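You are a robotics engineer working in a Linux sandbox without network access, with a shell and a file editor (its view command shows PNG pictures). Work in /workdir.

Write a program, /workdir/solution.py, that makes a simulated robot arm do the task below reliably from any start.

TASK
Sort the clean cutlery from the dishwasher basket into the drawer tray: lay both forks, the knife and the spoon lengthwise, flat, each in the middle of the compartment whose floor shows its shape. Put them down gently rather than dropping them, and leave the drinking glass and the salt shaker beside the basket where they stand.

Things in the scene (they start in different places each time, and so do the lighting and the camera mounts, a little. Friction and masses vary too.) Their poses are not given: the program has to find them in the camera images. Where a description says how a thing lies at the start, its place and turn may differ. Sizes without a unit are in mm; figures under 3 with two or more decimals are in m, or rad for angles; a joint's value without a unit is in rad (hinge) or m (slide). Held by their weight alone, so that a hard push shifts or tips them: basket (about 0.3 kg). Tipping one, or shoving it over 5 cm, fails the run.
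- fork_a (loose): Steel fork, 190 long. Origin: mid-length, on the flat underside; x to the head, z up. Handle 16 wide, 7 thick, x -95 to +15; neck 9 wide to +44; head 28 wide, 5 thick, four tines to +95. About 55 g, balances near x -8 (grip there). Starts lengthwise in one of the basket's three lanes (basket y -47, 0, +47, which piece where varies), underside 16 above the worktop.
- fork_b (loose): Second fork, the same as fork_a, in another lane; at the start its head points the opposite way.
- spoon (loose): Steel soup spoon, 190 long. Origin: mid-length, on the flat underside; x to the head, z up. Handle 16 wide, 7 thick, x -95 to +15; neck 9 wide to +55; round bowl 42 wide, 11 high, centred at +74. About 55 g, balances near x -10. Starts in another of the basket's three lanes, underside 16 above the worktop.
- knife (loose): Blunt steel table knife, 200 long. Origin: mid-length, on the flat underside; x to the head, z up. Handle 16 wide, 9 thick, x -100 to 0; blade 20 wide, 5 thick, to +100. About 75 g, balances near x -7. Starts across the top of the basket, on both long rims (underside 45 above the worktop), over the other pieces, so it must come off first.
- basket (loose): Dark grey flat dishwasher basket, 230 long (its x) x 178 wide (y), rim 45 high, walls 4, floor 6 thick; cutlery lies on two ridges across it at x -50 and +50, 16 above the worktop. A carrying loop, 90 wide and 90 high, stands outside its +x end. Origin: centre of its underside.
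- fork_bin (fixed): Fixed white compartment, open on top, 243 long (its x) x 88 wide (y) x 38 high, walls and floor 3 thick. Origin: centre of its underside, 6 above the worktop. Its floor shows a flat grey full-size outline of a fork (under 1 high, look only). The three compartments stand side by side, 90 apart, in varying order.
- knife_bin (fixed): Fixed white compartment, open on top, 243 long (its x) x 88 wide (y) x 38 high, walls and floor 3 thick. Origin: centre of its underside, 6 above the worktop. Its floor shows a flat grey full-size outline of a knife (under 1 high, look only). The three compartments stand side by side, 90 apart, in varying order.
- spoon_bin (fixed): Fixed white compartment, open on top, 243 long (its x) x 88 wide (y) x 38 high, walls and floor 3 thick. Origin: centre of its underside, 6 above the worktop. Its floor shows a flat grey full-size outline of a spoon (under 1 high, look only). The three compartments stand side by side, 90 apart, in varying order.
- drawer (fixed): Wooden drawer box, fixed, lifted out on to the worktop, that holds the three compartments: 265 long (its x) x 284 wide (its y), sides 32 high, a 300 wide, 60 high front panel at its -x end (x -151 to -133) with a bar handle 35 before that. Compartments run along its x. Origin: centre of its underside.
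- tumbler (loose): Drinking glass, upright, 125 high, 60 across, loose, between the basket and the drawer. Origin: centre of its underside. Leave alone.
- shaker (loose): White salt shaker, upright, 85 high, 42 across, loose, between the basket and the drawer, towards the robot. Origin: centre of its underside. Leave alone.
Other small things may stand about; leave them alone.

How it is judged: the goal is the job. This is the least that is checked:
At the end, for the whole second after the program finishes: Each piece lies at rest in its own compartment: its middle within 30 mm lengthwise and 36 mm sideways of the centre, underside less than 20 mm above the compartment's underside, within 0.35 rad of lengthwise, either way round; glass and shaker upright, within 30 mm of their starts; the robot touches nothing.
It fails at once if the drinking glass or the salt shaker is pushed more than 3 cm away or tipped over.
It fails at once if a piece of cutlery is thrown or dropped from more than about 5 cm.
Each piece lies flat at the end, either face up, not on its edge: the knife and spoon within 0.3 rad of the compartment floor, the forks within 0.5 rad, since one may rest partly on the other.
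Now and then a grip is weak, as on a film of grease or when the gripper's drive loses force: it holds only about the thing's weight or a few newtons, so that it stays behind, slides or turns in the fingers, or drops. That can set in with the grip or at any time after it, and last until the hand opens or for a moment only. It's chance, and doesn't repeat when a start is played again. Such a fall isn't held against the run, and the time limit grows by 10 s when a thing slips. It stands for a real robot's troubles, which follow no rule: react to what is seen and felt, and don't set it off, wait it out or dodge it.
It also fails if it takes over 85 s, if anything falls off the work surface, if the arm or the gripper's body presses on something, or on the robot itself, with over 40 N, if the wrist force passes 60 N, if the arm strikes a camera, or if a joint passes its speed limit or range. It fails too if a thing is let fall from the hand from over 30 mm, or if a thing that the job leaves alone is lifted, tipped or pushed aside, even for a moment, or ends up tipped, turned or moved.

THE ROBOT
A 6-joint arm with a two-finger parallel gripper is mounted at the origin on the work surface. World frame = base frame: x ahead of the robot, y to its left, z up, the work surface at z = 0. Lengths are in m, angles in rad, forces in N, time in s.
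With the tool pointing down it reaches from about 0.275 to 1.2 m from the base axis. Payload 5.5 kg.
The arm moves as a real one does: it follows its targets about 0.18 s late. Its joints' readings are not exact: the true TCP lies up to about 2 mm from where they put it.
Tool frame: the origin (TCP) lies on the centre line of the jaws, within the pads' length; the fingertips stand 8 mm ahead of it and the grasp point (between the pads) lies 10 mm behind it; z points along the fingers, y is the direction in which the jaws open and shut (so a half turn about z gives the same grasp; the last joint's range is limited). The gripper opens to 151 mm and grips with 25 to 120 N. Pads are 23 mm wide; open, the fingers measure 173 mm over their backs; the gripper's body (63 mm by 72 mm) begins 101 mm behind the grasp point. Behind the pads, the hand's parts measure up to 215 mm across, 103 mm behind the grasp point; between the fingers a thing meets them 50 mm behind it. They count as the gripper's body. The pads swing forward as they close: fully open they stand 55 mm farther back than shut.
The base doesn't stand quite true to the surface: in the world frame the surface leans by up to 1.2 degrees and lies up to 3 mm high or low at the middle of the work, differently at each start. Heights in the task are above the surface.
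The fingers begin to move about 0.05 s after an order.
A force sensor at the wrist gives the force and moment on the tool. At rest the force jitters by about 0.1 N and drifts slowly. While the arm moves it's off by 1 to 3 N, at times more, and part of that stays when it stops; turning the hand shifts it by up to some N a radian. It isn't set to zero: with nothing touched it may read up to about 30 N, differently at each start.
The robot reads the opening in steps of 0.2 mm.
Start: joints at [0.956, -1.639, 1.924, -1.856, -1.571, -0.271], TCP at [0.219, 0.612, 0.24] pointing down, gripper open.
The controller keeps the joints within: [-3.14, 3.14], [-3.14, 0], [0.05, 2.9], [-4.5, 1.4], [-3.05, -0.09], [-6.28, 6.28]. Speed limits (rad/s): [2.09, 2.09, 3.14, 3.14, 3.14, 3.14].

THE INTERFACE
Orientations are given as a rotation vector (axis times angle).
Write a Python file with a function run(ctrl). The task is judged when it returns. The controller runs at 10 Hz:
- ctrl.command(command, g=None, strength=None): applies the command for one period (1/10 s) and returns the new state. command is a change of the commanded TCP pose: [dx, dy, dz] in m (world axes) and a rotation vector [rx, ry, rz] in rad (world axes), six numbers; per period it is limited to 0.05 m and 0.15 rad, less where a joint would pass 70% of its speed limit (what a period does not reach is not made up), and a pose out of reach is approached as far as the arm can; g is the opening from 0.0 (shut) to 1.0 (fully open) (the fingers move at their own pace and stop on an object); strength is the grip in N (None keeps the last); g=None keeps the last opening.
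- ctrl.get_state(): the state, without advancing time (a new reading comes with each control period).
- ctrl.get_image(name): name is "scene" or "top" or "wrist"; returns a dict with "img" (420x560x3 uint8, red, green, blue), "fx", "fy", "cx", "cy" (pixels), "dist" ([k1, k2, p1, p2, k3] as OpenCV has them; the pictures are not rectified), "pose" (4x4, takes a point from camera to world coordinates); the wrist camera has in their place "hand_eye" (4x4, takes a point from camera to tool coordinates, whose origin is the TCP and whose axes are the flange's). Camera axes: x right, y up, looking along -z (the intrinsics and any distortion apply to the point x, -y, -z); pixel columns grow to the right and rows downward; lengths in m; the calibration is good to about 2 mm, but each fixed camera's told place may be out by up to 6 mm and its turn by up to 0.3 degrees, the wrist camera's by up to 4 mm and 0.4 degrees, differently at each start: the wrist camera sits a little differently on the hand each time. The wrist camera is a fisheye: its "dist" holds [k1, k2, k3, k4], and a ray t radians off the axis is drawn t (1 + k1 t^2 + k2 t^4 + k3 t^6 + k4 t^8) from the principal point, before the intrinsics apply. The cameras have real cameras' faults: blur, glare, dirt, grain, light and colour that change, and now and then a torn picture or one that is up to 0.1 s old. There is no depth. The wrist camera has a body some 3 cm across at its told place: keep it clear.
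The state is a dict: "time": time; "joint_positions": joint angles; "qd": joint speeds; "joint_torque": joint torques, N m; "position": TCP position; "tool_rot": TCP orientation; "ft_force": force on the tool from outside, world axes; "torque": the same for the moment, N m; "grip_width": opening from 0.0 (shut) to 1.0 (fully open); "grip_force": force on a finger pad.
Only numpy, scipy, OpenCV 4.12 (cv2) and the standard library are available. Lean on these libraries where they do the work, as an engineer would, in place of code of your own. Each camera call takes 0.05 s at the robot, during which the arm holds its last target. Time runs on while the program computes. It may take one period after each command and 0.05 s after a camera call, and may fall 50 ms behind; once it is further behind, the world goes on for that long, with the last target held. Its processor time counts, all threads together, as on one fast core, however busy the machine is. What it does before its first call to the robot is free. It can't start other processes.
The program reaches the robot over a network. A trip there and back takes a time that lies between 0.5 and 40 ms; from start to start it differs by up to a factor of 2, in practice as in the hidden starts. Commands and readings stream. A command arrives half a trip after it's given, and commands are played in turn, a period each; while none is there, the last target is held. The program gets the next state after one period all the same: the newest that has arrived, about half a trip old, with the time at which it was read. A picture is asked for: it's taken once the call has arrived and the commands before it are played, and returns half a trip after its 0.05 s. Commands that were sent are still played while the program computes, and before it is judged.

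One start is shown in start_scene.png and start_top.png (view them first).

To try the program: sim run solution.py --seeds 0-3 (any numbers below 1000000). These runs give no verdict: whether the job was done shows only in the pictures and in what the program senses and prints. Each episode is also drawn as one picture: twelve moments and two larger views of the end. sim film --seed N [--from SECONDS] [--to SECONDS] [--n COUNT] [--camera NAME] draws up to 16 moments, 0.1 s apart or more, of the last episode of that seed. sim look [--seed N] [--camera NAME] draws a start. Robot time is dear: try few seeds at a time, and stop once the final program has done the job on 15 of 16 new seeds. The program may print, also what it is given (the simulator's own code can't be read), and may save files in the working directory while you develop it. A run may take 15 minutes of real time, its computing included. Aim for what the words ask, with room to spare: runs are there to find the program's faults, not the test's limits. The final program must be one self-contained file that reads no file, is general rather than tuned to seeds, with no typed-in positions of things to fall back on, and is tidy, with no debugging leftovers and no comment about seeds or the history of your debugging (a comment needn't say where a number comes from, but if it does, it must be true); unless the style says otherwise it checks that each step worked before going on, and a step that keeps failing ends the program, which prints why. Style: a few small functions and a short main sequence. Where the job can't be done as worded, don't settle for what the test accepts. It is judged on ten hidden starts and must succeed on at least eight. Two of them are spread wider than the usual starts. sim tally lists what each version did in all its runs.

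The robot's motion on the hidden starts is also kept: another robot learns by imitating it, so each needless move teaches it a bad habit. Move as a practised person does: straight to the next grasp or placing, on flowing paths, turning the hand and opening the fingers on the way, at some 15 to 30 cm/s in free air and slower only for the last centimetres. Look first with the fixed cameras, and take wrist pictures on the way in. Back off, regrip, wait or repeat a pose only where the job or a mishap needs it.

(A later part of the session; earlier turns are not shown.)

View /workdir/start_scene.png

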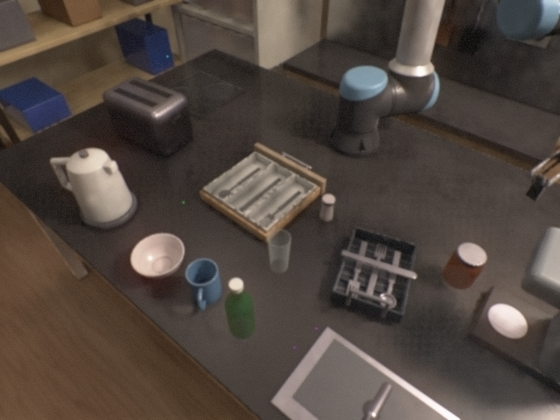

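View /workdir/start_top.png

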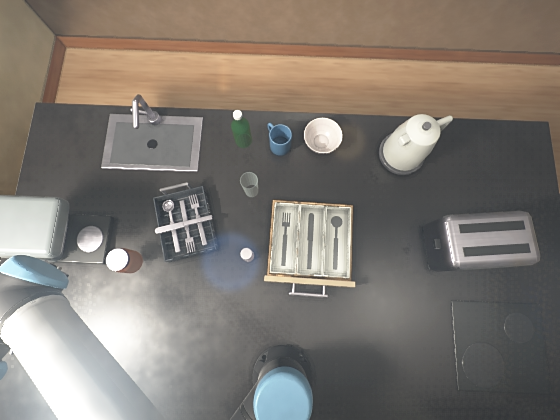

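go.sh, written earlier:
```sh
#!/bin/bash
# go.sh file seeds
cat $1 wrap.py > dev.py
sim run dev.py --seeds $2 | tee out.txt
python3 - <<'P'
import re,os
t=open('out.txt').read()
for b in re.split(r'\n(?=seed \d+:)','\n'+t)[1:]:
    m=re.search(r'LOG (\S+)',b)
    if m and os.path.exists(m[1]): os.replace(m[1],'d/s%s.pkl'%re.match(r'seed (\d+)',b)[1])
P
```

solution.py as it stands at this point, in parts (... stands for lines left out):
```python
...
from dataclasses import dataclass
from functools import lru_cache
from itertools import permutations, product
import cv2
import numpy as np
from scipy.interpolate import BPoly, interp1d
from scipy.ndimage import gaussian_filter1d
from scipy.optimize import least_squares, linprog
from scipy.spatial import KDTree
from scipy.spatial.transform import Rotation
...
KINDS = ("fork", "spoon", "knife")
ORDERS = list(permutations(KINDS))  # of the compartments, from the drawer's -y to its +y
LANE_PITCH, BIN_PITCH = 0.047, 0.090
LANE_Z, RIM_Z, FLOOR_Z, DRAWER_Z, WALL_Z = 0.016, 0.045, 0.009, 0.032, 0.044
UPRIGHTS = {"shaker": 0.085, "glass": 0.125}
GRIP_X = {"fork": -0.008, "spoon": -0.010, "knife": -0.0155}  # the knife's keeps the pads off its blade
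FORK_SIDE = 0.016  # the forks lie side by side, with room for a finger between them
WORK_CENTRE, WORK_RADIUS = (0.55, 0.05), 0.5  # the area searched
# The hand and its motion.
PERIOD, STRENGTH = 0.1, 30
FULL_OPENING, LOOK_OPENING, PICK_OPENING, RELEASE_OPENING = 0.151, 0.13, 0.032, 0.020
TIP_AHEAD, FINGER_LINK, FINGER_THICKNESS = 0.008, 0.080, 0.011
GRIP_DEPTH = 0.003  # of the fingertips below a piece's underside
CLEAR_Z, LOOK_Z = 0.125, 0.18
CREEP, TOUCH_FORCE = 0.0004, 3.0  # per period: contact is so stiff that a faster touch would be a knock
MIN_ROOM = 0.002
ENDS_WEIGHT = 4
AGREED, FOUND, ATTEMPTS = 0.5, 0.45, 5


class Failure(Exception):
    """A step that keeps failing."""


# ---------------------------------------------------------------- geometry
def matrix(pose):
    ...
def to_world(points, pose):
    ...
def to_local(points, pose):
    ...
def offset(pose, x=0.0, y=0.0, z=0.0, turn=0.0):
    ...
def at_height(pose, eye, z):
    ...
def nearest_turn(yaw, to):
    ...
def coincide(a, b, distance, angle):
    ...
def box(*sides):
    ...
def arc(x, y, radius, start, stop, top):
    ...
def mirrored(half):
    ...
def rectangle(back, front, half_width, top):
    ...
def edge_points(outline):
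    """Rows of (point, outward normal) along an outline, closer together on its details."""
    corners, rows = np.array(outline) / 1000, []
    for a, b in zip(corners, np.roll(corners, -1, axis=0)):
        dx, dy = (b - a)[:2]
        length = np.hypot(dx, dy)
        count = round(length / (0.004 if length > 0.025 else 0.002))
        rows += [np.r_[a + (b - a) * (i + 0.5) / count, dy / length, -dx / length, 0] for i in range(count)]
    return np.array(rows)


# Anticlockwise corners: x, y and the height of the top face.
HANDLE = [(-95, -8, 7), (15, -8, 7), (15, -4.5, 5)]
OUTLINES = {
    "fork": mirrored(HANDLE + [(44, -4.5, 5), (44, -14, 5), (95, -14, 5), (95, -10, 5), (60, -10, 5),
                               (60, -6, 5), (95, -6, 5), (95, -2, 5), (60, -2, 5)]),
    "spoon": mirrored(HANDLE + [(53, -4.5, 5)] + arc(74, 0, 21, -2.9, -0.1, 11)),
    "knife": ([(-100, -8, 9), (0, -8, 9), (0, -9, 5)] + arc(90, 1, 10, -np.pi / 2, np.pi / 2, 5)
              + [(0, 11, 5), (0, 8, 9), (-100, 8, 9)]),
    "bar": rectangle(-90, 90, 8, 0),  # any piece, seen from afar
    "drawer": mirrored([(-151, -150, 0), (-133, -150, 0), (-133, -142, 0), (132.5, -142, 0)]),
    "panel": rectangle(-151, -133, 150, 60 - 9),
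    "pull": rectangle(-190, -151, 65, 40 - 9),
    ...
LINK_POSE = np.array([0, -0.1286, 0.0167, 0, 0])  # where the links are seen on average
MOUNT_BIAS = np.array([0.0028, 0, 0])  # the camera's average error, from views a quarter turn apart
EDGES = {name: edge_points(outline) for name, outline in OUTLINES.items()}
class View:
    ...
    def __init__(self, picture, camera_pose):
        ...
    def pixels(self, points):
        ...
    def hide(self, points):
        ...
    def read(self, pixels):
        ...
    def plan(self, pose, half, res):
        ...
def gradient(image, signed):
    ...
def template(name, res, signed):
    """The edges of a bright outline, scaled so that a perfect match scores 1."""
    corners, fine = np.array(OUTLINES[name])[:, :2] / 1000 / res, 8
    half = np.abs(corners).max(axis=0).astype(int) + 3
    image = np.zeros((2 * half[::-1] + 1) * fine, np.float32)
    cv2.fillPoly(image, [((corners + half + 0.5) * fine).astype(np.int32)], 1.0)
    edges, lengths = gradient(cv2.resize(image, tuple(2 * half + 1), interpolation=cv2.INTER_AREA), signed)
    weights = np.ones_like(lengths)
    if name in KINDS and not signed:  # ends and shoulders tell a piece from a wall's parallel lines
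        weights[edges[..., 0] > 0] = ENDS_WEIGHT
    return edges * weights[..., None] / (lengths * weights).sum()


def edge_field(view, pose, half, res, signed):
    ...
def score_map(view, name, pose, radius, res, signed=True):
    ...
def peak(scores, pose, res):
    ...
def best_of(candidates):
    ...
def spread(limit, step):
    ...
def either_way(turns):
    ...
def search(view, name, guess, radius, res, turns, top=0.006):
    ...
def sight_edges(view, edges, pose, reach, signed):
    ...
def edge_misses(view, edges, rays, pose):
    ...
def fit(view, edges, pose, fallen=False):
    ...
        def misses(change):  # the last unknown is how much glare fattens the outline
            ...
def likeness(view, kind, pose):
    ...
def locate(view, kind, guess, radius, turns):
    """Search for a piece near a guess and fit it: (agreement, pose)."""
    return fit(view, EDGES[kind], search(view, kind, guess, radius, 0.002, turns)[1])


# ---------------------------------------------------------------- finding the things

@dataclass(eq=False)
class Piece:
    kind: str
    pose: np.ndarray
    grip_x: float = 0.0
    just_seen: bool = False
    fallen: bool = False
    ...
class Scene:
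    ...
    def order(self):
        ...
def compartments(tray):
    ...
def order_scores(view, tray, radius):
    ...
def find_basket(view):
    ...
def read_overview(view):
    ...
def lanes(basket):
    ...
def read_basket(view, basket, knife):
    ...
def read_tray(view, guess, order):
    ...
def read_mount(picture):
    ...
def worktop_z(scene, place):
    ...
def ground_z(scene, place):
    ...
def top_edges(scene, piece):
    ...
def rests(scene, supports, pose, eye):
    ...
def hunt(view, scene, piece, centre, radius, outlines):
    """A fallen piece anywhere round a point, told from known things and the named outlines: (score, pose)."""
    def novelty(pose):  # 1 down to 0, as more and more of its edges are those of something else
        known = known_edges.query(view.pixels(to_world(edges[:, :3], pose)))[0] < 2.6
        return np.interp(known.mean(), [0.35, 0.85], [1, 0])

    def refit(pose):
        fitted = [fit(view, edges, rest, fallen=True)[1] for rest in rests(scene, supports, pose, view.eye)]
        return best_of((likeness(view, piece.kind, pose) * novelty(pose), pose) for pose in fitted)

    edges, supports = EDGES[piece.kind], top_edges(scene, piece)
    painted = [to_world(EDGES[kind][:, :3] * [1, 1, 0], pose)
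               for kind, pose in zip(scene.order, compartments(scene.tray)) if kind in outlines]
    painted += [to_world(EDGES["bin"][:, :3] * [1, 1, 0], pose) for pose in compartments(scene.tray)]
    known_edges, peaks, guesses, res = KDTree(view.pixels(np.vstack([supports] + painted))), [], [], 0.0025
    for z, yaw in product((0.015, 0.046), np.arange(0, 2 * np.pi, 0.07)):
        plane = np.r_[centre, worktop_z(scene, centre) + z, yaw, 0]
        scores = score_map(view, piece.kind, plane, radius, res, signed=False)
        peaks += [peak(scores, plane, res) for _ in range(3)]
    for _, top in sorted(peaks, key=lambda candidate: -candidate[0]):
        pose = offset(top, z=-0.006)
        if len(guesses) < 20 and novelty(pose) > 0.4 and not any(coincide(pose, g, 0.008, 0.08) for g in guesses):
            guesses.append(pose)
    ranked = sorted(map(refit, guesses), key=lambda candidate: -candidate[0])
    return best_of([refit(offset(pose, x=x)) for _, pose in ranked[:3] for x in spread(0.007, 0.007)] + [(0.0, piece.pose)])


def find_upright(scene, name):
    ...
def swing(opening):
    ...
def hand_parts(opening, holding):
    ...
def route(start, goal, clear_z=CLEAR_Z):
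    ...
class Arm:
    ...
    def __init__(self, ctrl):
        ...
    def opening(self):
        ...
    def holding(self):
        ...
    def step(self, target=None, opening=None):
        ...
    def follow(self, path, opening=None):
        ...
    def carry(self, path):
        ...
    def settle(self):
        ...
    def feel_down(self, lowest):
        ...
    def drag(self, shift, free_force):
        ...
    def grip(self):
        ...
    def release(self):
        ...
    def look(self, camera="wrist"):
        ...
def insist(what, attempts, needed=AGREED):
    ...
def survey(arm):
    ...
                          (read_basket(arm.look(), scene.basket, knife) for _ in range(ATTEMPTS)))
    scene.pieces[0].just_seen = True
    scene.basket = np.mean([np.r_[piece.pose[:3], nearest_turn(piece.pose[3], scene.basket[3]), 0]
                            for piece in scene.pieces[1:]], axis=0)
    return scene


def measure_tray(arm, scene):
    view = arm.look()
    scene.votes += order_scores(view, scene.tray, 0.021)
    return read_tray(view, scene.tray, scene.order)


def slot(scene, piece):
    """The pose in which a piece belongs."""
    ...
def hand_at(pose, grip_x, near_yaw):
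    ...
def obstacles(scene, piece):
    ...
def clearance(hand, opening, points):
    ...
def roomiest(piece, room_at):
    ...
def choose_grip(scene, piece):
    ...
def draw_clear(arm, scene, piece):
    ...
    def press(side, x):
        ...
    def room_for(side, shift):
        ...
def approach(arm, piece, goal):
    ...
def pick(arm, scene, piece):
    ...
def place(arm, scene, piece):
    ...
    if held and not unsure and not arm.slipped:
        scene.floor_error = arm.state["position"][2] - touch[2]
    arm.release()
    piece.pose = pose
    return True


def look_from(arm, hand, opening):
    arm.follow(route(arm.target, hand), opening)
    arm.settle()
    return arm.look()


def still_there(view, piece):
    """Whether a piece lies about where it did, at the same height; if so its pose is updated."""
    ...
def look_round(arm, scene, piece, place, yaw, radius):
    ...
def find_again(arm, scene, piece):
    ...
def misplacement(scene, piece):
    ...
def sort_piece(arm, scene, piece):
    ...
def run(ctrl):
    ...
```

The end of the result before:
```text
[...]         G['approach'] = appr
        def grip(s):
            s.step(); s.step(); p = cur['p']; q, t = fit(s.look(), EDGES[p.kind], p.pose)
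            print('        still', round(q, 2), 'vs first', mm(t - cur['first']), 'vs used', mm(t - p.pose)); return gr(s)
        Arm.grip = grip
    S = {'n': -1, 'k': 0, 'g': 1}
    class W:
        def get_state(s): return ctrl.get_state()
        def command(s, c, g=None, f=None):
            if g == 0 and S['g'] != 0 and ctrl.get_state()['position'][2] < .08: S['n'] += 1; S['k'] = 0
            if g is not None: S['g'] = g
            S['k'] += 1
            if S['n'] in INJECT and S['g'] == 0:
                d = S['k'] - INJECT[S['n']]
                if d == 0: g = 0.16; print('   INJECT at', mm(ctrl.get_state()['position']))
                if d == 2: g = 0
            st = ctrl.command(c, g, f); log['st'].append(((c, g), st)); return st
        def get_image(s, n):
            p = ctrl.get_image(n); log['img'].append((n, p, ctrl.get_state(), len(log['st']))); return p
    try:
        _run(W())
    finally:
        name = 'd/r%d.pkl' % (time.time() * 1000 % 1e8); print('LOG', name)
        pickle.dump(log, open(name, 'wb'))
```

```bash
cd /workdir && cp solution.py bak_pre_tidy.py && python3 - <<'P'
s=open('solution.py').read()
def r(a,b):
    global s
    assert s.count(a)==1,a
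    s=s.replace(a,b)
r('''MIN_ROOM = 0.002
ENDS_WEIGHT = 4
AGREED, FOUND, ATTEMPTS = 0.5, 0.45, 5
''','''MIN_ROOM = 0.002  # between the hand and whatever stands beside a fallen piece

# Trusting what is seen.
AGREED = 0.5  # the share of an outline's edges that must fit the picture
FOUND = 0.45  # the likeness at which a fallen piece counts as found
ATTEMPTS = 5
''')
r('weights[edges[..., 0] > 0] = ENDS_WEIGHT','weights[edges[..., 0] > 0] = 4')
r('# Anticlockwise corners: x, y and the height of the top face.','# Anticlockwise corners: x, y and the height of the top face above the underside, the tray\'s floor or the ridges.')
r('''    "pull": rectangle(-190, -151, 65, 40 - 9),''','''    "pull": rectangle(-190, -151, 65, 40 - 9),  # its width and height are estimates''')
r('''    return best_of([refit(offset(pose, x=x)) for _, pose in ranked[:3] for x in spread(0.007, 0.007)] + [(0.0, piece.pose)])''',
'''    polished = [refit(offset(pose, x=x)) for _, pose in ranked[:3] for x in spread(0.007, 0.007)]
    return best_of(polished + [(0.0, piece.pose)])''')
r('''    just_seen: bool = False
''','''    just_seen: bool = False  # from right above, so it needs no check on the way down
''')
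r('''def measure_tray(arm, scene):
''','''def measure_tray(arm, scene):
    """Confirm the order of the compartments and fit the tray in a wrist picture: (agreement, pose)."""
''')
r('''def look_from(arm, hand, opening):
''','''def look_from(arm, hand, opening):
    """Move to a hand pose and take a wrist picture there."""
''')
open('solution.py','w').write(s)
P
awk 'length>120' solution.py; python3 -m pyflakes solution.py 2>&1 | head; ./go.sh solution.py 16-17 "{0:21, 3:24}" | cut -c1-200
```

```text
seed 16: ran (48.42 s, 5.25 s of it while the program computed)
  peaks (forces smoothed over 0.04 s; joint_speed as a share of its limit): {'wrist_N': 29.85, 'joint_speed': 0.31}
  printed:
        0.2 read_mount (0.76, array([4.9, 0.2, 2. ]))
        0.7 read_overview (0.59, array([0.37, 0.46, 0.42, 0.55, 0.37, 0.39], dtype=float32))
        3.3 locate ('knife', 0.94, array([  3.2,  15.9,   3.7, -13.3,   0. ]))
        3.4 read_basket (0.91, 3.2)
       INJECT at [448.7  64.8 167.7]
    lost the knife at 7.2 s
        8.3 locate ('fork', 0.72, array([-0.9, -1.3,  1.6, -4.2,  0. ]))
        8.3 locate ('fork', 0.67, array([-2.4,  0.9, -4. , 11.1,  0. ]))
        8.3 locate ('spoon', 0.92, array([-0.3, -2.9,  1.3,  2.7,  0. ]))
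        8.3 read_tray (0.89, array([515.4, -94. ,  15.6, -77.4,   0. ]))
        9.8 hunt ('knife', 0.74, array([471.8,  34.5,  50.6, 739.6,   0. ]))
       grip knife -0.043499999999999955 6.5
            touch False dz -9.5 crept 10.4 w 32.0 F 0.0 SLIP
       16.0 read_tray (0.95, array([514.8, -95.6,  13.6, -78. ,   0. ]))
            touch True dz -0.8 crept 12.8 w 13.7 F 42.0 
       22.6 locate ('fork', 0.83, array([ 0.7,  0.1, -3.5,  3.6,  0. ]))
            touch True dz -1.1 crept 8.0 w 13.4 F 35.2 
       30.4 locate ('fork', 0.88, array([ 3.4, -2.5, -0.4, -9.2,  0. ]))
       INJECT at [530.7  11.7 115.2]
    lost the fork at 34.0 s
       35.5 locate ('spoon', 0.82, array([  0. ,  -7.7,   5.5, -13.3,   0. ]))
       37.0 hunt ('fork', 0.49, array([ 522.1,   -0.7,   16.5, 2982. ,   38.4]))
       37.7 locate ('spoon', 0.82, array([ 0. , -1.6,  7.3, -2.1,  0. ]))
       38.4 hunt ('fork', 0.44, array([ 521.3,   -0.4,   13.2, 3075.5,    1.3]))
       39.0 hunt ('fork', 0.65, array([ 521.6,    0.7,   13.1, 3052.8,    1.4]))
       grip fork None None
       39.1 draw_clear False
    the fork fell into its compartment and stays there, 10 mm off its place
       40.5 locate ('spoon', 0.8, array([ 0.7,  8.7, -2.5,  3.5,  0. ]))
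       40.6 locate ('spoon', 0.78, array([ 0.8,  8.7, -1.1,  3.9,  0. ]))
            touch True dz -0.5 crept 3.2 w 13.4 F 40.2 
    all four pieces are sorted
    LOG d/r18070416.pkl
seed 17: ran (62.93 s, 4.54 s of it while the program computed)
  peaks (forces smoothed over 0.04 s; joint_speed as a share of its limit): {'wrist_N': 34.63, 'joint_speed': 0.32}
  printed:
        0.2 read_mount (0.87, array([0.7, 1.1, 2.3]))
        0.6 read_overview (0.48, array([0.49, 0.62, 0.45, 0.54, 0.49, 0.46], dtype=float32))
        3.3 locate ('knife', 0.89, array([14.8,  3.7,  5.1, -5.3,  0. ]))
        3.5 read_basket (0.89, 4.7)
       INJECT at [530.2  45.  166.4]
    lost the knife at 7.2 s
        8.1 locate ('spoon', 0.97, array([ 3.7, -5.2,  1.2, -6.5,  0. ]))
        8.1 locate ('fork', 0.51, array([-3.2, -2.4,  0.8, -5.8,  0. ]))
        8.1 locate ('fork', 0.0, array([-12.5,  -1.6,   0. ,  80. ,   0. ]))
        8.2 read_tray (0.87, array([ 489.4, -144. ,    7.9,  106.2,    0. ]))
        9.7 hunt ('knife', 0.53, array([ 526. ,  -36.5,   27.9,  206.7, -208.2]))
       10.6 locate ('spoon', 0.76, array([ 5.2, -8. ,  5.3,  4. ,  0. ]))
       10.6 locate ('fork', 0.69, array([ -2.6,  -4.2,   2.8, -15.6,   0. ]))
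       10.6 locate ('fork', 0.0, array([-5.1, -5.1,  0. , 80. ,  0. ]))
       10.6 read_tray (0.87, array([ 489.5, -144.3,    8. ,  106.5,    0. ]))
       11.3 hunt ('knife', 0.64, array([ 526.3,  -37. ,   28.1,  207.5, -208.5]))
       grip knife -0.08349999999999999 7.9
            touch True dz -7.7 crept 8.8 w 32.0 F 10.8 SLIP
       17.5 read_tray (0.93, array([ 488.4, -144.4,    8.2,  106.9,    0. ]))
            touch True dz -1.3 crept 13.2 w 13.9 F 33.1 
       24.8 locate ('spoon', 0.94, array([ 5.2, -3.4, -3.6, -6. ,  0. ]))
            touch True dz -0.7 crept 7.6 w 13.7 F 36.3 
       33.2 locate ('fork', 0.71, array([ 0.9,  2.7, -4.2, 13.1,  0. ]))
       INJECT at [550.7 -40.3 183.7]
    lost the fork at 36.8 s
       37.8 locate ('fork', 0.0, array([-15.4,  -7.1,   0. , -80. ,   0. ]))
       39.2 hunt ('fork', 0.6, array([ 526.3, -132. ,   26.7, 3050.5,  201.7]))
       grip fork -0.02799999999999995 8.5
            touch False dz -9.6 crept 10.4 w 32.0 F 0.0 SLIP
            touch True dz -1.4 crept 13.6 w 13.7 F 37.3 
       52.3 locate ('fork', 0.94, array([-1.1, -1.4, -3.2,  2.3,  0. ]))
            touch True dz -1.3 crept 13.2 w 13.7 F 35.0 
    all four pieces are sorted
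    LOG d/r18088270.pkl
seed 16 drawn, picture: /workdir/pics/film_66_16.png
seed 17 drawn, picture: /workdir/pics/film_66_17.png
2 run
```

View /workdir/pics/film_66_16.png

View /workdir/pics/film_66_17.png

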